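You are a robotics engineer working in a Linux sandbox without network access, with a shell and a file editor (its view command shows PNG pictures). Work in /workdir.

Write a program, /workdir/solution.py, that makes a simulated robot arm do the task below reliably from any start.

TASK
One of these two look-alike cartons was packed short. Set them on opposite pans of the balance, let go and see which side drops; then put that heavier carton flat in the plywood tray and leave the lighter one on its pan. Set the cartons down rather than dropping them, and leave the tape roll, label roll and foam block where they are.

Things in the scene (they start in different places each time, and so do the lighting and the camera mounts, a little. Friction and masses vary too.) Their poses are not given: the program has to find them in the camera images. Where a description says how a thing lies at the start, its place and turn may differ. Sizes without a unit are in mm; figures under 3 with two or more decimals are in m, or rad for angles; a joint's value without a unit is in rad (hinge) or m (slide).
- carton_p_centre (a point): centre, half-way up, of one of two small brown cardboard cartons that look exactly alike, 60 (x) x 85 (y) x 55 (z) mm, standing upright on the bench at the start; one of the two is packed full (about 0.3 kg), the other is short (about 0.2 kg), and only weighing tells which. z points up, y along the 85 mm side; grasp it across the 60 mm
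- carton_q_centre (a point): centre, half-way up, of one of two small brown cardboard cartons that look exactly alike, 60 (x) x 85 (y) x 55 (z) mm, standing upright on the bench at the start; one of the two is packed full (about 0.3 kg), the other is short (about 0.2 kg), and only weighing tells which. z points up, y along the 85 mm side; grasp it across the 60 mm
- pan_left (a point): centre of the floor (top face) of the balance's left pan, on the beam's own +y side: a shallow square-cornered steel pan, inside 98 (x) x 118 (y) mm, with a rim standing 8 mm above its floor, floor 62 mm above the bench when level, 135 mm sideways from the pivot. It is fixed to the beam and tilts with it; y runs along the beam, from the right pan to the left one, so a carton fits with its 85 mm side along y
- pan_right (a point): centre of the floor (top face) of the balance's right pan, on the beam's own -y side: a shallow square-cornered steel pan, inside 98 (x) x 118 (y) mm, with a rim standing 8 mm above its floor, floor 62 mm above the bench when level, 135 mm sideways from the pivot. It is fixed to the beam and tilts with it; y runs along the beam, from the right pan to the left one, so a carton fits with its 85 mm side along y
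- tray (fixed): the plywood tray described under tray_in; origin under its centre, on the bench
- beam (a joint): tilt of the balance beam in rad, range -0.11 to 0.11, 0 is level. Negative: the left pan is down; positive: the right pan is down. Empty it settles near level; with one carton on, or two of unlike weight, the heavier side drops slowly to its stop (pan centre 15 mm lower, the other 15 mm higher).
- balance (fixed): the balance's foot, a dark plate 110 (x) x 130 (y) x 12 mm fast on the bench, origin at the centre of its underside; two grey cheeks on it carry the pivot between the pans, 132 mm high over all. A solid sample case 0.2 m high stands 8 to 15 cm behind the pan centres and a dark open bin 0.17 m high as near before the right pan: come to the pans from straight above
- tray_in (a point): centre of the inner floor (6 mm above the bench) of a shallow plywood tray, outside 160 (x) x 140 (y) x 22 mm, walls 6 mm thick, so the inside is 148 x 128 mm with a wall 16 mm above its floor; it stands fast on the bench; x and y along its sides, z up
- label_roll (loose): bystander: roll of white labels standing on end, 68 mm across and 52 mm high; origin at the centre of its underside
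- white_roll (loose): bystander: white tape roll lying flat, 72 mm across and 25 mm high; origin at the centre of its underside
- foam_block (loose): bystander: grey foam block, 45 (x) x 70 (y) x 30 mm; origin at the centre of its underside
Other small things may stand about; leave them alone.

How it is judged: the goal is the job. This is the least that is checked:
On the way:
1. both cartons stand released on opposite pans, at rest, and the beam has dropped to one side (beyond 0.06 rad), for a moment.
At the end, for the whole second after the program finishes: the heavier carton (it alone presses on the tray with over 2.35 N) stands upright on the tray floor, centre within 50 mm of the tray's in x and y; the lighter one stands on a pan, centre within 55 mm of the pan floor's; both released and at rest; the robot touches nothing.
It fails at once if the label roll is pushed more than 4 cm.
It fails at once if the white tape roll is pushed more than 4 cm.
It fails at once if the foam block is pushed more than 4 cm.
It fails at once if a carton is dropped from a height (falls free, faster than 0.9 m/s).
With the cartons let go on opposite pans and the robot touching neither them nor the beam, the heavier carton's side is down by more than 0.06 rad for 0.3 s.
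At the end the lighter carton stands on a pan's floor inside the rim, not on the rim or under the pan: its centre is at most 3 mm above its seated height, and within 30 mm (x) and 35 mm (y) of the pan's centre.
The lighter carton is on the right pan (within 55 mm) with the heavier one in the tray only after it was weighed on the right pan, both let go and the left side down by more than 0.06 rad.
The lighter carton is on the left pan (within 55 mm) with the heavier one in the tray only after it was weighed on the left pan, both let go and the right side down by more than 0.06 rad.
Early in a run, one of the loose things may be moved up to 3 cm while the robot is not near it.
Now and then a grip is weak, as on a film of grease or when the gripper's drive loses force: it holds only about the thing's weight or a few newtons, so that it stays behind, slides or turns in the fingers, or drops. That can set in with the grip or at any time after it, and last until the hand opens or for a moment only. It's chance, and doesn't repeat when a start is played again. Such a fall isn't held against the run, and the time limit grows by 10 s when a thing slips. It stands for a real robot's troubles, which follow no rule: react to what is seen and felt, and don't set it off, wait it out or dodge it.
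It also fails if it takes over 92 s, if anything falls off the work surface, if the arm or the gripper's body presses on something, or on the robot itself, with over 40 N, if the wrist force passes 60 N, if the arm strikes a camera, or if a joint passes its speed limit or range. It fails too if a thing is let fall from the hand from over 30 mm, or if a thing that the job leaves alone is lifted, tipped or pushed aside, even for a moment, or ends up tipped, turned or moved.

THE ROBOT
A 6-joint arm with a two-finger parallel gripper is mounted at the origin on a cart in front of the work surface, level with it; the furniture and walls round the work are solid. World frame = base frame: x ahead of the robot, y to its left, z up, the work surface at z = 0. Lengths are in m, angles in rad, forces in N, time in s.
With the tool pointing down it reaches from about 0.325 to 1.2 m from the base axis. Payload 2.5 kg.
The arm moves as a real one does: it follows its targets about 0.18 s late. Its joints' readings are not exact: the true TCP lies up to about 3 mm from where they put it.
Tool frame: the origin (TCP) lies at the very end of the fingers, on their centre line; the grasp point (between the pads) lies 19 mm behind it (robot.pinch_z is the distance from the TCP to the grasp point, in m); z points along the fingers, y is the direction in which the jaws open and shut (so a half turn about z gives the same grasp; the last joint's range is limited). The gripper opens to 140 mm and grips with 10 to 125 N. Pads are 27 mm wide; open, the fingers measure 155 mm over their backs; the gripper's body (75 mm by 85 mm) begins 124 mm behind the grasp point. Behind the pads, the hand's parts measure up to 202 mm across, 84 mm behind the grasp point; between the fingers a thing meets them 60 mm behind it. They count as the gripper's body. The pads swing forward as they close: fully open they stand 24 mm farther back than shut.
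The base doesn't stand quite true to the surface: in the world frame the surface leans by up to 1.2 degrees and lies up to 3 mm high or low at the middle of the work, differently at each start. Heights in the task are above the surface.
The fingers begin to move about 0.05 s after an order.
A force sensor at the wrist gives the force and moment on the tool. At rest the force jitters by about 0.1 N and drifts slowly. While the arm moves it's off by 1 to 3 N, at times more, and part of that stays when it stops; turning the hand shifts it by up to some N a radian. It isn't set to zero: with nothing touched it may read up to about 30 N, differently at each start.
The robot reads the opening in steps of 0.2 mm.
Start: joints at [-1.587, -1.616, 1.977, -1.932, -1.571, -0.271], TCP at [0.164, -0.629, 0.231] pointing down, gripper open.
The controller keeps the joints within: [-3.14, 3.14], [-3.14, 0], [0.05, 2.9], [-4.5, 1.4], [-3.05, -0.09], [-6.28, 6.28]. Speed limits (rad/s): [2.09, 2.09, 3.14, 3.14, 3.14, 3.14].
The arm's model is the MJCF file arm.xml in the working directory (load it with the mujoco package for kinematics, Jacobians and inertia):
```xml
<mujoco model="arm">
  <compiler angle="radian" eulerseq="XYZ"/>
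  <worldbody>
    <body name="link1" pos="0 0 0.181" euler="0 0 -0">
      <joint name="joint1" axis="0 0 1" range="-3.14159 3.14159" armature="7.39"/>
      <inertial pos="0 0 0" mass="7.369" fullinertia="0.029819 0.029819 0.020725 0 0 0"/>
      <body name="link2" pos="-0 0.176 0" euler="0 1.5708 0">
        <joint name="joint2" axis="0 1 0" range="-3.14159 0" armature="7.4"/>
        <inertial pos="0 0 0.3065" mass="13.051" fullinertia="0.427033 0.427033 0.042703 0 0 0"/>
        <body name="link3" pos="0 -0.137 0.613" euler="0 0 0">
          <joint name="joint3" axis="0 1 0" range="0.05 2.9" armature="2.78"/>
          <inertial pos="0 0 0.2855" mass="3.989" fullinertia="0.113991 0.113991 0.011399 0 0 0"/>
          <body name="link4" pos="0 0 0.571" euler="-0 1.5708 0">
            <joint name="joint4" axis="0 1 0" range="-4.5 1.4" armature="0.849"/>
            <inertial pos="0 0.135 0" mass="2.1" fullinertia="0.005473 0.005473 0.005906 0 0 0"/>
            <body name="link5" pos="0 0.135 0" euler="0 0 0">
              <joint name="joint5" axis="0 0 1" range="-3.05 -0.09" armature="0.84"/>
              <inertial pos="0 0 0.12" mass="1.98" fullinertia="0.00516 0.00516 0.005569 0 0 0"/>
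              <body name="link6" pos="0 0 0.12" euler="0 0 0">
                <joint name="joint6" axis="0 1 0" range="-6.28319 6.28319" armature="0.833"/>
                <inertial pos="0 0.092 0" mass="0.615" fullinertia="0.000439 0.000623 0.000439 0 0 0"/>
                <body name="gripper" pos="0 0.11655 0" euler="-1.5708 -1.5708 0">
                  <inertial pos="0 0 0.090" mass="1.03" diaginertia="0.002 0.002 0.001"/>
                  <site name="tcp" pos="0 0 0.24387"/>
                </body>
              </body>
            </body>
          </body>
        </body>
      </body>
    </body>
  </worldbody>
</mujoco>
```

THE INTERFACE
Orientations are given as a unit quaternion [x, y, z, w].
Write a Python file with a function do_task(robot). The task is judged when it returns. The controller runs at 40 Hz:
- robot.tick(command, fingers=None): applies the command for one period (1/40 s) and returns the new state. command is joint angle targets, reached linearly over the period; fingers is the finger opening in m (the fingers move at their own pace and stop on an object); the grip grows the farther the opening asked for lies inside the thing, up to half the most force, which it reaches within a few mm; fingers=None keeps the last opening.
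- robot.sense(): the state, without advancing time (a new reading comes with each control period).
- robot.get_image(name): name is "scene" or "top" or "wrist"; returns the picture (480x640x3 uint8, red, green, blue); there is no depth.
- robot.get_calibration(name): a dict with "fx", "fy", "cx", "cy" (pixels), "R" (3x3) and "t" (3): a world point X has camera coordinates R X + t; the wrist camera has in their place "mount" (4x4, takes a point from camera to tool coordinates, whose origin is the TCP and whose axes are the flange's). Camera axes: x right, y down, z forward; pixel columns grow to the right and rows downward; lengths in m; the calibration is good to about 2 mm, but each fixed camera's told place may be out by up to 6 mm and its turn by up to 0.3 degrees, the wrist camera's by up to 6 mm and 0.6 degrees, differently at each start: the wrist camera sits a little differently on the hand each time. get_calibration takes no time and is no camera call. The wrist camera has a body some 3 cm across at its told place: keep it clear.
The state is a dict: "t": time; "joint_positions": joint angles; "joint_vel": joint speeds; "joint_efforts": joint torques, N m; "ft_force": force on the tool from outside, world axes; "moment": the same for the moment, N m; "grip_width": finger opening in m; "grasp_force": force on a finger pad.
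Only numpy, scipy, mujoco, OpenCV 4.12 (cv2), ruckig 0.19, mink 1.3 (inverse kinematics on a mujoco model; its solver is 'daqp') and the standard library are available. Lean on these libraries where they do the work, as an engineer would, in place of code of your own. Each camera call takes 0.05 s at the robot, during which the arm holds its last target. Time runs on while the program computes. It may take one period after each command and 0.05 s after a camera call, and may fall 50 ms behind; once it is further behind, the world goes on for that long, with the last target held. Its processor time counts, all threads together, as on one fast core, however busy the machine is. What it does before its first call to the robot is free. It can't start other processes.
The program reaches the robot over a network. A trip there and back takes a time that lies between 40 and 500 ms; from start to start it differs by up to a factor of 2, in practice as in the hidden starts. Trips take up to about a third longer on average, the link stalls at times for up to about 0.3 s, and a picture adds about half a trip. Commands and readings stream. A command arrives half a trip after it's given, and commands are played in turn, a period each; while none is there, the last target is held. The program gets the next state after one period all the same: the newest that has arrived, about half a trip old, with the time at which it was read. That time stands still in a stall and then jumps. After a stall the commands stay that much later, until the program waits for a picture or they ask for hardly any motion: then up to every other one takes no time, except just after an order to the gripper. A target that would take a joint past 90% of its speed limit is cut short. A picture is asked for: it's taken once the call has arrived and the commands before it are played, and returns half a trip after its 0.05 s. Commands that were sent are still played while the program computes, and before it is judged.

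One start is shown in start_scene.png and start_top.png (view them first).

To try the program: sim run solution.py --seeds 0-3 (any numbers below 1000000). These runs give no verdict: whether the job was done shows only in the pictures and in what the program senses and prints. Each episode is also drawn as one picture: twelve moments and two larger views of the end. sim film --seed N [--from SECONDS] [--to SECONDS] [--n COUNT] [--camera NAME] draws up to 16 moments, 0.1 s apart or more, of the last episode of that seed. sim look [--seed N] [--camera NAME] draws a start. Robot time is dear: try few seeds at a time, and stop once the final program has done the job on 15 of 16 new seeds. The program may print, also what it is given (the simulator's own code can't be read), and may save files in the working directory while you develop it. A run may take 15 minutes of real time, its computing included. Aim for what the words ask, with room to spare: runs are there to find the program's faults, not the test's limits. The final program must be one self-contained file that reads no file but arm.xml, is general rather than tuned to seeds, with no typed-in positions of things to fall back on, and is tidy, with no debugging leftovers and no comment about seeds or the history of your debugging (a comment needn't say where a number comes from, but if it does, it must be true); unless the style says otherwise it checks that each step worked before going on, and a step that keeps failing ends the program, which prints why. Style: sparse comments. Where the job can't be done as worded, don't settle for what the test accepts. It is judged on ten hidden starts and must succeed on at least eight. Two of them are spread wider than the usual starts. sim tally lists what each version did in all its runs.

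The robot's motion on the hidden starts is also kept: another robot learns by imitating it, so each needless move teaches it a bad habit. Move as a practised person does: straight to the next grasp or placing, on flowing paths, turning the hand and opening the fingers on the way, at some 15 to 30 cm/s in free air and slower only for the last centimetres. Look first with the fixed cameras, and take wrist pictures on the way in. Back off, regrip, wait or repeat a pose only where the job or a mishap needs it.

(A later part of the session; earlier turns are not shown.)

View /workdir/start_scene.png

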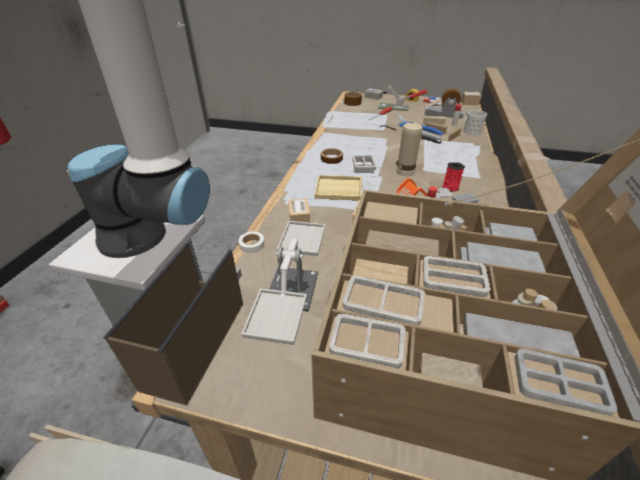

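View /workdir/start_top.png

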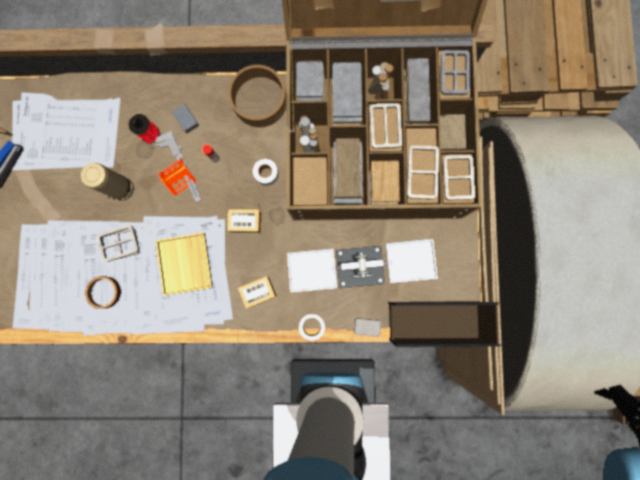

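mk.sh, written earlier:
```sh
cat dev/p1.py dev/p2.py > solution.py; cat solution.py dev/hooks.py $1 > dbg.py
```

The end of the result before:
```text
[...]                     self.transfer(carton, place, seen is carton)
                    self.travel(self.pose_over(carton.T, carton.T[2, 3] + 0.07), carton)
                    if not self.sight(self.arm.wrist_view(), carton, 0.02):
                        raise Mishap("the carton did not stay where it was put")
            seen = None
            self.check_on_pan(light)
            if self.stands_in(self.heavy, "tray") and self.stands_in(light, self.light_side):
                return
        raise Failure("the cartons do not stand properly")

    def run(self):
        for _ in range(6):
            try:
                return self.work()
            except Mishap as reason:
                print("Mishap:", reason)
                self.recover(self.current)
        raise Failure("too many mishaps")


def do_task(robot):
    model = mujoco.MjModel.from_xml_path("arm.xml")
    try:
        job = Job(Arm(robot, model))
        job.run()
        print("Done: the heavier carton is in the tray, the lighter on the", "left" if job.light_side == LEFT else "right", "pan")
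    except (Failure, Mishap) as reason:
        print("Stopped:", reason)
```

```bash
cd /workdir; sh dev/mk.sh; cat -n solution.py | sed -n 1,640p
```

```bash
cd /workdir; cat -n solution.py | sed -n 640,1000p
```

```bash
cd /workdir; cat -n solution.py | sed -n 1000,1260p; cat dev/hooks.py; cat dev/ed.py; sim tally
```

```text
     1	"""Weigh two cartons on the balance, then put the heavier one in the tray."""
     2	import itertools
     3	from collections import namedtuple
     4	from dataclasses import dataclass
     5	
     6	import cv2
     7	import mink
     8	import mujoco
     9	import numpy as np
    10	import ruckig
    11	from scipy import fft
    12	from scipy.spatial.transform import Rotation
    13	
    14	cv2.setNumThreads(1)
    15	
    16	# Half sizes. A thing's own x runs along its longer side; the balance's x points to the left pan.
    17	CARTON = np.array([0.0425, 0.030, 0.0275])
    18	LABEL = (0.032, 0.021)
    19	PAN = np.array([0.063, 0.053, 0.0055])
    20	FOOT = np.array([0.065, 0.055, 0.006])
    21	TRAY = np.array([0.080, 0.070, 0.011])
    22	FOAM = np.array([0.035, 0.0225, 0.015])
    23	TAPE_ROLL = np.array([0.036, 0.036, 0.0125])
    24	LABEL_ROLL = np.array([0.034, 0.034, 0.026])
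    25	PAN_ARM, PAN_FLOOR, PAN_RIM, PIVOT_Z, BALANCE_TOP, BEAM_STOP = 0.135, 0.062, 0.008, 0.115, 0.132, 0.11
    26	TRAY_FLOOR, TRAY_WALL, CASE_TOP, BIN_TOP = 0.006, 0.006, 0.20, 0.17
    27	LEFT, RIGHT = 1, -1
    28	WORK_AREA = (0.27, 0.90, -0.52, 0.70)
    29	
    30	
    31	class Failure(Exception):
    32	    """The job cannot go on."""
    33	
    34	
    35	# ---------------------------------------------------------------- geometry
    36	
    37	def frame(x=0.0, y=0.0, z=0.0, yaw=0.0, pitch=0.0, roll=0.0):
    38	    """Transform whose x axis heads along yaw and rises by pitch."""
    39	    T = np.eye(4)
    40	    T[:3, :3] = Rotation.from_euler("ZYX", [yaw, -pitch, roll]).as_matrix()
    41	    T[:3, 3] = x, y, z
    42	    return T
    43	
    44	
    45	def pose_of(T):
    46	    """x, y, z, yaw and pitch of a transform."""
    47	    return np.r_[T[:3, 3], np.arctan2(T[1, 0], T[0, 0]), np.arcsin(np.clip(T[2, 0], -1, 1))]
    48	
    49	
    50	def apply(T, points):
    51	    return points @ T[:3, :3].T + T[:3, 3]
    52	
    53	
    54	def wrap(angle):
    55	    return (angle + np.pi) % (2 * np.pi) - np.pi
    56	
    57	
    58	def span(reach, step):
    59	    return np.arange(-round(reach / step), round(reach / step) + 1) * step
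    60	
    61	
    62	def disc(radius, step):
    63	    x, y = np.meshgrid(span(radius, step), span(radius, step))
    64	    return np.c_[x.ravel(), y.ravel(), np.zeros(x.size)][np.hypot(x, y).ravel() <= radius + 1e-6]
    65	
    66	
    67	inv = np.linalg.inv
    68	FLIP = frame(roll=np.pi)
    69	SIGNS = np.array(list(itertools.product((-1, 1), repeat=3)))
    70	Solid = namedtuple("Solid", "T half")
    71	
    72	
    73	def pan_floor(balance, side):
    74	    """Frame on a pan's floor; balance is x, y, z, yaw, beam tilt."""
    75	    return frame(*balance[:2], balance[2] + PIVOT_Z, *balance[3:]) @ frame(side * PAN_ARM, 0, PAN_FLOOR - PIVOT_Z)
    76	
    77	
    78	def pan_solid(balance, side):
    79	    return Solid(pan_floor(balance, side) @ frame(z=PAN_RIM - PAN[2]), PAN)
    80	
    81	
    82	def pad_setback(opening):
    83	    """How far the finger tips stand behind the TCP: they swing on 0.1 m links."""
    84	    return 0.1 - np.sqrt(0.01 - (opening / 2 - 0.005) ** 2)
    85	
    86	
    87	# ---------------------------------------------------------------- edge models
    88	# One row per sample: point, tangent, outward direction, normals of the two faces, kind.
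    89	
    90	ANY, GREY, DARK = 0, 1, 2  # any contrast; grey inside and brown outside; dark inside
    91	
    92	
    93	def line_edge(a, b, outward, face1, face2, kind, step=0.009):
    94	    a, b = np.asarray(a, float), np.asarray(b, float)
    95	    length = np.linalg.norm(b - a)
    96	    n = max(3, round(length / step))
    97	    points = a + np.outer(np.linspace(0.12, 0.88, n), b - a)
    98	    return np.c_[points, np.tile(np.r_[(b - a) / length, outward, face1, face2, kind], (n, 1))]
    99	
   100	
   101	def box_edges(half, kind):
   102	    rows = []
   103	    for i, j, k in ((0, 1, 2), (1, 2, 0), (2, 0, 1)):
   104	        for sj, sk in itertools.product((-1, 1), repeat=2):
   105	            along, n1, n2 = np.eye(3)[i], sj * np.eye(3)[j], sk * np.eye(3)[k]
   106	            rows.append(line_edge((n1 + n2 - along) * half, (n1 + n2 + along) * half, n1 + n2, n1, n2, kind))
   107	    return np.vstack(rows)
   108	
   109	
   110	def rect_edges(hx, hy, z, kind, step=0.009):
   111	    up = (0, 0, 1)
   112	    return np.vstack([line_edge((-hx, s * hy, z), (hx, s * hy, z), (0, s, 0), up, up, kind, step) for s in (-1, 1)]
   113	                     + [line_edge((s * hx, -hy, z), (s * hx, hy, z), (s, 0, 0), up, up, kind, step) for s in (-1, 1)])
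   114	
   115	
   116	def ring_edges(half):
   117	    a = np.linspace(0, 2 * np.pi, 28, endpoint=False)
   118	    return np.array([[half[0] * c, half[0] * s, half[2], -s, c, 0, c, s, 0, 0, 0, 1, 0, 0, 1, ANY]
   119	                     for c, s in zip(np.cos(a), np.sin(a))])
   120	
   121	
   122	def moved(edges, T):
   123	    out = edges.copy()
   124	    out[:, :15] = (edges[:, :15].reshape(-1, 3) @ T[:3, :3].T).reshape(-1, 15)
   125	    out[:, :3] += T[:3, 3]
   126	    return out
   127	
   128	
   129	PLAIN_EDGES = box_edges(CARTON, ANY)
   130	CARTON_EDGES = np.vstack([PLAIN_EDGES, rect_edges(*LABEL, CARTON[2], GREY, 0.006)])
   131	SIDE_LABEL = np.vstack([rect_edges(0.034, 0.0198, 0, GREY, 0.006),
   132	                        line_edge((-0.034, 0.0108, 0), (0.034, 0.0108, 0), (0, 1, 0), (0, 0, 1), (0, 0, 1), ANY, 0.004)])
   133	LABELLED_EDGES = np.vstack([CARTON_EDGES, moved(SIDE_LABEL, frame(y=-CARTON[1], z=-0.0015, roll=np.pi / 2))])
   134	PAN_EDGES = box_edges(PAN, GREY)
   135	FOOT_EDGES = moved(box_edges(FOOT, GREY), frame(z=FOOT[2]))
   136	FOOT_EDGES = FOOT_EDGES[FOOT_EDGES[:, 3] != 0]
   137	TRAY_EDGES = moved(box_edges(TRAY - (0.0006, 0.0006, 0), GREY), frame(z=TRAY[2]))
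   138	TRAY_EDGES[:, 6:9] *= -1  # the tray is browner than what lies round it
   139	
   140	
   141	def balance_edges(balance):
   142	    return np.vstack([moved(PAN_EDGES, pan_solid(balance, side).T) for side in (LEFT, RIGHT)]
   143	                     + [moved(FOOT_EDGES, frame(*balance[:4]))])
   144	
   145	
   146	# ---------------------------------------------------------------- vision
   147	
   148	def features(rgb):
   149	    """Log brightness and brownness; shadows hardly change the second."""
   150	    r, g, b = cv2.split(rgb.astype(np.float32))
   151	    total = r + g + b + 60
   152	    return cv2.merge([np.log(total), 4 * (r - b) / total])
   153	
   154	
   155	class Fit(namedtuple("Fit", "x support count")):
   156	    """A fitted model: count is how many samples lie on an edge, support their share of those in sight."""
   157	
   158	    @property
   159	    def merit(self):
   160	        return self.count * self.support
   161	
   162	
   163	def best(fits):
   164	    return max(fits, key=lambda fit: fit.merit)
   165	
   166	
   167	class View:
   168	    """A picture and its camera; `world` takes world points to camera coordinates."""
   169	
   170	    def __init__(self, image, calibration, world):
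   171	        c = calibration
   172	        self.K = np.array([[c["fx"], 0, c["cx"]], [0, c["fy"], c["cy"]], [0, 0, 1]])
   173	        self.image, self.world, self.eye = image, world, inv(world)[:3, 3]
   174	        self.P = self.K @ world[:3]
   175	        self.feat = features(image)
   176	        self.blocked = np.zeros(image.shape[:2], np.uint8)
   177	        self.edge_maps = None
   178	
   179	    def project(self, points):
   180	        h = points @ self.P[:, :3].T + self.P[:, 3]
   181	        return h[:, :2] / np.maximum(h[:, 2:], 1e-3)
   182	
   183	    def on_plane(self, pixels, z):
   184	        rays = np.c_[pixels, np.ones(len(pixels))] @ inv(self.P[:, :3]).T
   185	        return self.eye + rays * (z - self.eye[2]) / rays[:, 2:]
   186	
   187	    def mask(self, solids):
   188	        """Pixels to ignore: the fingers, the border and whatever lies behind the solids."""
   189	        mask = self.blocked.copy()
   190	        for s in solids:
   191	            corners = self.project(apply(s.T, SIGNS * s.half)).clip(-4000, 4000)
   192	            cv2.fillConvexPoly(mask, cv2.convexHull(np.int32(corners)), 1)
   193	        mask[[0, -1]] = mask[:, [0, -1]] = 1
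   194	        return cv2.dilate(mask, np.ones((7, 7), np.uint8))
   195	
   196	    def facing(self, edges):
   197	        """Samples that can show: either face towards the camera, or on the outline if grey on brown."""
   198	        ray = self.eye - edges[:, :3]
   199	        front1, front2 = (ray * edges[:, 9:12]).sum(1) > 0, (ray * edges[:, 12:15]).sum(1) > 0
   200	        crease = (edges[:, 9:12] * edges[:, 12:15]).sum(1) < 0.5
   201	        return (front1 | front2) & ~(front1 & front2 & crease & (edges[:, 15] == GREY))
   202	
   203	    def normals(self, edges):
   204	        uv = self.project(edges[:, :3])
   205	        along = self.project(edges[:, :3] + 1e-3 * edges[:, 3:6]) - uv
   206	        out = self.project(edges[:, :3] + 1e-3 * edges[:, 6:9]) - uv
   207	        n = along[:, ::-1] * (1, -1) / (np.linalg.norm(along, axis=1, keepdims=True) + 1e-9)
   208	        return uv, n * np.where((n * out).sum(1, keepdims=True) < 0, -1, 1)
   209	
   210	    def oriented_edges(self):
   211	        """Half-size edge strength for 16 directions, of kinds ANY and GREY."""
   212	        if self.edge_maps is None:
   213	            small = cv2.pyrDown(self.feat)
   214	            gx, gy = (cv2.Sobel(small, cv2.CV_32F, *d, scale=1 / 8) for d in ((1, 0), (0, 1)))
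   215	            maps = np.empty((2, 16) + small.shape[:2], np.float32)
   216	            for k in range(8):
   217	                c, s = float(np.cos(k * np.pi / 8)), float(np.sin(k * np.pi / 8))
   218	                across, along = cv2.split(gx * c + gy * s), cv2.split(gy * c - gx * s)
   219	                maps[ANY, k] = maps[ANY, k + 8] = cv2.magnitude(*across) - 2 * cv2.magnitude(*along)
   220	                for sign, turn in ((1, k), (-1, k + 8)):
   221	                    maps[GREY, turn] = sign * across[1] - 2 * np.abs(along[1])
   222	            maps = np.clip(maps * np.float32([30, 12])[:, None, None, None], 0, 1).reshape(32, *small.shape[:2])
   223	            self.edge_maps = np.stack([cv2.dilate(m, np.ones((3, 3), np.uint8)) - 0.4 for m in maps])
   224	        return self.edge_maps
   225	
   226	    def search(self, edges, frames, shifts, mask, keep):
   227	        """The best few of the frames, each tried at every world shift."""
   228	        maps, free = self.oriented_edges(), (1 - mask[::2, ::2]).astype(np.float32).ravel()
   229	        height, width = maps.shape[1:]
   230	        offset = np.float32(shifts @ self.P[:, :3].T)
   231	        scores = []
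   232	        for T in frames:
   233	            e = moved(edges, T)
   234	            e = e[self.facing(e)]
   235	            n = self.normals(e)[1]
   236	            layer = np.int32(e[:, 15]) * 16 + np.int32(np.round(np.arctan2(n[:, 1], n[:, 0]) * 8 / np.pi)) % 16
   237	            h = np.float32(e[:, :3] @ self.P[:, :3].T + self.P[:, 3])
   238	            scale = 0.5 / np.maximum(h[:, 2:] + offset[:, 2], 1e-3)
   239	            u = np.int32(((h[:, :1] + offset[:, 0]) * scale + 0.5).clip(0, width - 1))
   240	            v = np.int32(((h[:, 1:2] + offset[:, 1]) * scale + 0.5).clip(0, height - 1))
   241	            pixel = v * width + u
   242	            scores.append((maps.take(pixel + layer[:, None] * height * width) * free.take(pixel)).sum(0))
   243	        scores, found = np.array(scores), []
   244	        turns = np.array([T[:3, :3].ravel() for T in frames])
   245	        for _ in range(keep):
   246	            i, j = np.unravel_index(scores.argmax(), scores.shape)
   247	            found.append(frame(*shifts[j]) @ frames[i])
   248	            scores[np.ix_(turns @ turns[i] > 2.96, np.linalg.norm(shifts - shifts[j], axis=1) < 0.007)] = -np.inf
   249	        return found
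   250	
   251	    def measure(self, edges, reach, mask):
   252	        """Per sample: whether it is in sight, its pixel and normal, and offset and weight of the edge found."""
   253	        uv, n = self.normals(edges)
   254	        u, v = np.int32(uv.clip(0, (mask.shape[1] - 1, mask.shape[0] - 1))).T
   255	        seen = self.facing(edges) & (mask[v, u] == 0)
   256	        steps = np.arange(-reach - 2, reach + 3)
   257	        grid = np.float32(uv[:, None] + steps[:, None] * n[:, None])
   258	        profile = cv2.remap(self.feat, grid, None, cv2.INTER_LINEAR, borderMode=cv2.BORDER_REPLICATE)
   259	        slope = (profile[:, 2:] - profile[:, :-2]) / 2
   260	        g = np.choose(np.int32(edges[:, 15:]), [np.linalg.norm(slope, axis=2), 0.6 * slope[..., 1], slope[..., 0]])
   261	        mid = g[:, 1:-1]
   262	        peak = (mid >= g[:, :-2]) & (mid > g[:, 2:]) & (mid > 0.012)
   263	        merit = peak * np.minimum(mid / 0.035, 1) * (1 - 0.6 * np.abs(steps[2:-2]) / (reach + 1))
   264	        rows, k = np.arange(len(g)), merit.argmax(1)
   265	        a, b, c = g[rows, k], g[rows, k + 1], g[rows, k + 2]
   266	        offset = k - reach + np.clip((c - a) / (2 * np.maximum(2 * b - a - c, 1e-6)), -0.5, 0.5)
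   267	        return seen, uv, n, offset, seen * peak[rows, k] * np.minimum(b / 0.035, 1)
   268	
   269	    def fit(self, model, start, sigma, mask, reaches=(6, 3, 2), prior=None):
   270	        """Robust fit of model(x), a set of edges, with a Gaussian prior; sigma 0 fixes a parameter."""
   271	        x, sigma = np.array(start, float), np.array(sigma, float)
   272	        prior = x.copy() if prior is None else prior
   273	        free = np.flatnonzero(sigma)
   274	        for reach in reaches:
   275	            _, uv, n, offset, weight = self.measure(model(x), reach, mask)
   276	            J = np.stack([((self.project(model(x + 1e-3 * np.diag(sigma)[i])[:, :3]) - uv) * n).sum(1) * 1e3
   277	                          for i in free], 1)
   278	            step = np.zeros(len(free))
   279	            for scale in (reach, reach / 2, reach / 3, reach / 3):
   280	                w = 0.3 * weight / (1 + ((offset - J @ step) / scale) ** 2) ** 2
   281	                step = np.linalg.solve(J.T * w @ J + np.eye(len(free)), J.T * w @ offset - (x - prior)[free] / sigma[free])
   282	            x[free] += step * sigma[free]
   283	        seen, _, _, offset, weight = self.measure(model(x), 2, mask)
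   284	        count = (weight * np.exp(-(offset / 1.5) ** 2)).sum()
   285	        return Fit(x, count / max(seen.sum(), 1), count)
   286	
   287	    def locate(self, edges, frames, shifts, sigma, hidden_by=(), keep=3):
   288	        """Search, then refine; sigma is for x, y, z, yaw, pitch and roll in the thing's own frame."""
   289	        mask, fits = self.mask(hidden_by), []
   290	        for T in self.search(edges, frames, shifts, mask, keep):
   291	            fit = self.fit(lambda x: moved(edges, T @ frame(*x)), np.zeros(6), sigma, mask)
< truncated lines 292-379 >
...ture([(0, 0, 0.045, 0.045, BENCH), (0, 0, *half[:2], WHITE), (0, 0, bore, bore, BENCH)],
   380	            2 * half[2], 0.004, [0], (0.3, 0.7), ring=True) for half, bore in ((LABEL_ROLL, 0.019), (TAPE_ROLL, 0.026)))
   381	
   382	
   383	def find_case(top, balance):
   384	    """The sample case, from the long step to dark behind the balance: the foot of its front wall."""
   385	    xy, feat = plan_view(top, 0, 0.004, (balance[0] + 0.05, balance[0] + 0.25, balance[1] - 0.15, WORK_AREA[3]))
   386	    step = feat[:, :-4, 0] - feat[:, 4:, 0]
   387	    typical = np.median(step[:55], axis=0)
   388	    column = round(np.average(np.arange(len(typical)), weights=typical > 0.8 * typical.max()))
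   389	    end = 30 + np.argmax(np.convolve(step[30:, column], np.ones(5) / 5, "valid") < 0.25 * typical.max())
   390	    front, left = xy[end + 2, column + 2]
   391	    return Solid(frame(front + 0.2, left - 0.3, CASE_TOP / 2), np.array([0.2, 0.3, CASE_TOP / 2]))
   392	
   393	
   394	def find_cartons(top, avoid):
   395	    """Carton candidates in the top picture, as (correlation, frame), best first."""
   396	    found = []
   397	    for _, T in CARTON_PATCH.find(top, avoid, 5):
   398	        x, y = T[:2, 3]
   399	        (score, T), = CARTON_PICTURE.find(top, area=(x - 0.013, x + 0.013, y - 0.013, y + 0.013))
   400	        found.append((score, T @ frame(z=CARTON[2])))
   401	    found.sort(key=lambda c: -c[0])
   402	    return [c for i, c in enumerate(found) if all(np.linalg.norm((c[1] - d[1])[:3, 3]) > 0.05 for d in found[:i])]
   403	
   404	
   405	# ---------------------------------------------------------------- paths and clearance
   406	# A hand pose is x, y, z, yaw, pitch of the TCP. The jaws open across the heading;
   407	# at pitch 0 the fingers point down, and with positive pitch they point ahead.
   408	
   409	PERIOD = 0.025
   410	FAST, NEAR, EASE, CREEP = 0.28, 0.14, 0.05, 0.016
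   411	ACCELERATION, TURN_RATE, TURN_ACCELERATION = 0.9, 1.5, 4.0
   412	INNER_REACH = 0.325
   413	FIRM_GRIP, EASED_GRIP, PAD_STIFFNESS = 30, 5, 26e3
   414	Leg = namedtuple("Leg", "pose speed blend", defaults=(FAST, 0.0))
   415	
   416	
   417	def shifted(pose, x=0.0, y=0.0, z=0.0):
   418	    return pose + (x, y, z, 0, 0)
   419	
   420	
   421	def backed(pose, distance):
   422	    return shifted(pose, *frame(*pose)[:3, 2] * distance)
   423	
   424	
   425	def trajectory(start, legs):
   426	    """Poses per period. Each leg starts when the one before has `blend` to go, which rounds the corner."""
   427	    pieces, begin, previous = [], 0, start
   428	    for pose, speed, blend in legs:
   429	        delta, previous = pose - previous, pose
   430	        length, turn = np.linalg.norm(delta[:3]) + 1e-5, np.linalg.norm(delta[3:]) + 1e-5
   431	        goal, profile = ruckig.InputParameter(1), ruckig.Trajectory(1)
   432	        goal.target_position = [1.0]
   433	        goal.max_velocity = [min(speed / length, TURN_RATE / turn)]
   434	        goal.max_acceleration = [min(ACCELERATION / length, TURN_ACCELERATION / turn)]
   435	        goal.max_jerk = [7 * goal.max_acceleration[0]]
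   436	        ruckig.Ruckig(1).calculate(goal, profile)
   437	        times = np.minimum(np.arange(PERIOD, profile.duration + PERIOD, PERIOD), profile.duration)
   438	        done = np.array([profile.at_time(t)[0][0] for t in times])
   439	        pieces.append((begin, done, delta))
   440	        begin += int(np.sum((1 - done) * max(length, 0.1 * turn) > blend + 1e-9))
   441	    path = np.tile(start, (max(b + len(done) for b, done, _ in pieces), 1))
   442	    for begin, done, delta in pieces:
   443	        path[begin:] += np.outer(np.pad(done, (0, len(path) - begin - len(done)), constant_values=1), delta)
   444	    return path
   445	
   446	
   447	def hand_solids(opening, closed=None):
   448	    """The hand and wrist as boxes, with the room the fingers sweep as they close; z runs from the TCP up the hand."""
   449	    sweep = (opening - (closed or opening)) / 4
   450	    tip, w = pad_setback(opening - 2 * sweep), opening / 2 - sweep
   451	    rows = [(0, 0, 0.194, 0.0375, 0.066, 0.051), (0.065, 0, 0.2235, 0.02, 0.02, 0.02), (0, 0, 0.33, 0.055, 0.055, 0.09)]
   452	    for s in (-1, 1):
   453	        rows += [(0, s * (w + 0.004), tip + 0.03, 0.0135, 0.004 + sweep, 0.03 + sweep / 2),
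   454	                 (0, s * (w + 0.01), tip + 0.066, 0.019, 0.01 + sweep, 0.008),
   455	                 (0, s * (w + 0.011), tip + 0.1, 0.019, 0.021 + sweep, 0.031)]
   456	    solids = [Solid(np.eye(4), np.array(row[3:])) for row in rows]
   457	    for solid, row in zip(solids, rows):
   458	        solid.T[:3, 3] = row[:3]
   459	    return solids
   460	
   461	
   462	def clearance(poses, body, obstacles):
   463	    """Gap between the body at each pose and each obstacle, by separating axes; at most 0.03."""
   464	    hands = np.tile(np.eye(4), (len(poses), 1, 1))
   465	    hands[:, :3, :3] = Rotation.from_euler("ZY", np.array(poses)[:, 3:] * (1, -1)).as_matrix()
   466	    hands[:, :3, 3] = np.array(poses)[:, :3]
   467	    rel = inv([o.T for o in obstacles]) @ (hands[:, None] @ np.array([b.T for b in body]))[:, :, None]
   468	    a, b = np.array([s.half for s in body]), np.array([o.half for o in obstacles])
   469	    gaps = (np.abs(rel[..., :3, 3]) - (np.abs(rel[..., :3, :3]) * a[:, None, None]).sum(-1) - b).max(-1)
   470	    near = np.nonzero(gaps < 0.03)
   471	    R, p = rel[near][:, :3, :3], rel[near][:, :3, 3]
   472	    own = R.transpose(0, 2, 1)
   473	    axes = np.concatenate([own] + [np.cross(own, e) for e in np.eye(3)], 1)
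   474	    axes /= np.linalg.norm(axes, axis=2, keepdims=True) + 1e-4
   475	    apart = (np.abs(axes @ p[..., None]) - np.abs(axes @ R) @ a[near[1], :, None] - np.abs(axes) @ b[near[2], :, None])
   476	    gaps[near] = np.maximum(gaps[near], np.where(np.abs(axes).max(2) > 0.5, apart[..., 0], -1).max(1))
   477	    return np.minimum(gaps.min(1), 0.03)
   478	
   479	
   480	def route(start, goal, body, obstacles, lead_in=()):
   481	    """The lowest smooth path up, across and down that keeps clear of the obstacles."""
   482	    first = lead_in[-1].pose if lead_in else start
   483	    ends = [clearance([shifted(end, z=z) for z in np.arange(0, 0.2, 0.015)], body, obstacles).min(0) - 0.002
   484	            for end in (first, goal)]
   485	    across = goal[:2] - first[:2]
   486	    share = np.clip(-first[:2] @ across / (across @ across + 1e-9), 0, 1)
   487	    nearest = first + share * (goal - first)
   488	    radius = np.linalg.norm(nearest[:2])
   489	    for z, blend in itertools.product(np.arange(max(first[2], goal[2]), 0.34, 0.015), (0.08, 0.035)):
   490	        legs = [*lead_in, Leg(np.r_[first[:2], z, first[3:]], FAST, min(blend, 0.6 * (z - first[2]))),
   491	                Leg(np.r_[goal[:2], z, goal[3:]], FAST, min(1.5 * blend, np.linalg.norm(across))), Leg(goal)]
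   492	        if 0.1 < share < 0.9 and radius < INNER_REACH + 0.04:
   493	            legs.insert(-2, Leg(np.r_[nearest[:2] * (INNER_REACH + 0.06) / radius, z, nearest[3:]], FAST, 0.055))
   494	        path = trajectory(start, legs)
   495	        samples = trajectory(first, legs[len(lead_in):])[::3]
   496	        wanted = np.full((len(samples), len(obstacles)), 0.02)
   497	        for end, gaps in zip((first, goal), ends):
   498	            wanted = np.minimum(wanted, gaps + 0.25 * np.linalg.norm(samples[:, :2] - end[:2], axis=1)[:, None])
   499	        if (clearance(samples, body, obstacles) >= wanted).all():
   500	            break
   501	    return path
   502	
   503	
   504	# ---------------------------------------------------------------- the arm
   505	
   506	class Mishap(Exception):
   507	    """A step went wrong in a way that a fresh look may put right."""
   508	
   509	
   510	class Arm:
   511	    def __init__(self, robot, model):
   512	        self.robot, self.state = robot, robot.sense()
   513	        self.target, self.probe = mink.Configuration(model), mink.Configuration(model)
   514	        self.task = mink.FrameTask("tcp", "site", position_cost=1.0, orientation_cost=1.0)
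   515	        self.target.update(self.state["joint_positions"])
   516	        self.pose = pose_of(self.hand())
   517	        self.free_force = self.state["ft_force"]
   518	        self.opening, self.held_width, self.mount = self.state["grip_width"], None, None
   519	
   520	    def hand(self):
   521	        """The measured frame of the hand pose."""
   522	        self.probe.update(self.state["joint_positions"])
   523	        return self.probe.get_transform_frame_to_world("tcp", "site").as_matrix() @ FLIP
   524	
   525	    def solve(self, configuration, pose, steps):
   526	        self.task.set_target(mink.SE3.from_matrix(frame(*pose) @ FLIP))
   527	        for _ in range(steps):
   528	            configuration.integrate_inplace(mink.solve_ik(configuration, [self.task], 1.0, "daqp", 1e-8, limits=[]), 1.0)
   529	        return configuration.q
   530	
   531	    def can_reach(self, pose):
   532	        """Whether a leaning hand stays inside the joint ranges and off the arm's own base."""
   533	        if np.linalg.norm(backed(pose, 0.36)[:2]) < INNER_REACH:
   534	            return False
   535	        self.probe.update(self.target.q)
   536	        for share in np.linspace(0.2, 1, 5):
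   537	            q = self.solve(self.probe, self.pose + share * (pose - self.pose), 2)
   538	        low, high = self.probe.model.jnt_range.T
   539	        return bool(((q > low + 0.15) & (q < high - 0.15)).all())
   540	
   541	    def heading(self, yaw):
   542	        """The nearest equal of a yaw that leaves the last joint well inside its range."""
   543	        yaw = self.pose[3] + wrap(yaw - self.pose[3])
   544	        return yaw - 2 * np.pi * np.sign(yaw) * (abs(yaw) > 5.2)
   545	
   546	    def tick(self, pose=None):
   547	        if pose is not None:
   548	            self.pose = pose
   549	            self.solve(self.target, pose, 2)
   550	        self.state = self.robot.tick(self.target.q, self.opening)
   551	
   552	    def wait(self, seconds):
   553	        for _ in range(round(seconds / PERIOD)):
   554	            self.tick()
   555	
   556	    def settle(self, tolerance=0.003):
   557	        for _ in range(60):
   558	            now = pose_of(self.hand())
   559	            if max(np.linalg.norm(now[:3] - self.pose[:3]), 0.15 * np.abs(wrap(now - self.pose)[3:]).max()) < tolerance:
   560	                return
   561	            self.tick()
   562	
   563	    def follow(self, path, opening=None):
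   564	        """Play a path, opening the fingers once under way; brake if the load is lost or the hand hits something."""
   565	        for i, pose in enumerate(path):
   566	            if opening and i == len(path) // 2:
   567	                self.opening = opening
   568	            self.tick(pose)
   569	            if np.linalg.norm(self.state["ft_force"] - self.free_force) > (25 if i > 6 else 40):
   570	                self.tick(path[max(i - 12, 0)])
   571	                self.settle()
   572	                raise Mishap("the hand met something")
   573	            if self.load_lost():
   574	                for k in i + np.cumsum(np.linspace(0.9, 0.1, 7)):
   575	                    self.tick(np.array([np.interp(k, np.arange(len(path)), column) for column in path.T]))
   576	                raise Mishap("the carton slipped out of the fingers")
   577	
   578	    def move(self, *legs):
   579	        self.follow(trajectory(self.pose, legs))
   580	
   581	    def load_lost(self):
   582	        return self.held_width is not None and self.state["grip_width"] < self.held_width - 0.005
   583	
   584	    def grip(self, width):
   585	        """Close gently; True if the grip took. The pads swing forward as they bite, so the hand gives way."""
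   586	        start = self.pose
   587	        for i in range(48):
   588	            self.opening = max(self.opening - (0.005 if self.opening > width + 0.009 else 0.001), width - 0.012)
   589	            self.tick(backed(start, 0.0003 * min(i, 16)))
   590	            if (self.state["grasp_force"] > (FIRM_GRIP if i < 30 else EASED_GRIP)
   591	                    and abs(self.state["grip_width"] - width + 0.001) < 0.003):
   592	                self.held_width, self.opening = width, width - 0.012
   593	                return True
   594	        return False
   595	
   596	    def release(self, opening):
   597	        self.opening, self.held_width = opening, None
   598	        for _ in range(60):
   599	            self.tick()
   600	            if self.state["grip_width"] > opening - 0.004:
   601	                return
   602	        raise Failure("the fingers do not open")
   603	
   604	    def set_down(self, pose):
   605	        """Lower until the load is felt to rest; returns how far above `pose` that was, 0 if it was not felt.
   606	
   607	        The grip eases at the end, so that the pads limit the push on a hard floor.
   608	        """
   609	        legs = [Leg(shifted(pose, z=z), speed, blend) for z, speed, blend in
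   610	                ((0.03, NEAR, 0.01), (0.007, EASE, 0.002), (-0.009, CREEP, 0)) if pose[2] + z < self.pose[2]]
   611	        path, forces, eased = trajectory(self.pose, legs), [], 0
   612	        for target in [*path, *[path[-1]] * 10]:
   613	            self.tick(target)
   614	            if self.load_lost():
   615	                self.tick(shifted(target, z=0.01))
   616	                raise Mishap("the carton slipped out of the fingers")
   617	            forces.append(self.state["ft_force"][2])
   618	            height = self.hand()[2, 3] - pose[2]
   619	            if height < 0.024:
   620	                eased += 1
   621	                if eased == 1:
   622	                    self.opening = max(self.held_width, self.state["grip_width"] + 0.0015) - EASED_GRIP / PAD_STIFFNESS
   623	                elif eased % 9 == 0 and self.state["grasp_force"] < 3 * EASED_GRIP:
   624	                    self.opening += (self.state["grasp_force"] - EASED_GRIP) / PAD_STIFFNESS
   625	            if forces[-1] - np.median(forces[-16:]) > (1.3 if height < 0.007 else 6):
   626	                self.tick(shifted(pose, z=height + 0.001))
   627	                if height > 0.024:
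   628	                    raise Mishap("the carton met something on the way down")
   629	                return height
   630	        return 0.0
   631	
   632	    def picture(self, name):
   633	        image, calibration = self.robot.get_image(name), self.robot.get_calibration(name)
   634	        self.state = self.robot.sense()
   635	        return image, calibration
   636	
   637	    def fixed_view(self, name):
   638	        image, calibration = self.picture(name)
   639	        return View(image, calibration, np.vstack([np.c_[calibration["R"], calibration["t"]], (0, 0, 0, 1)]))
   640
```

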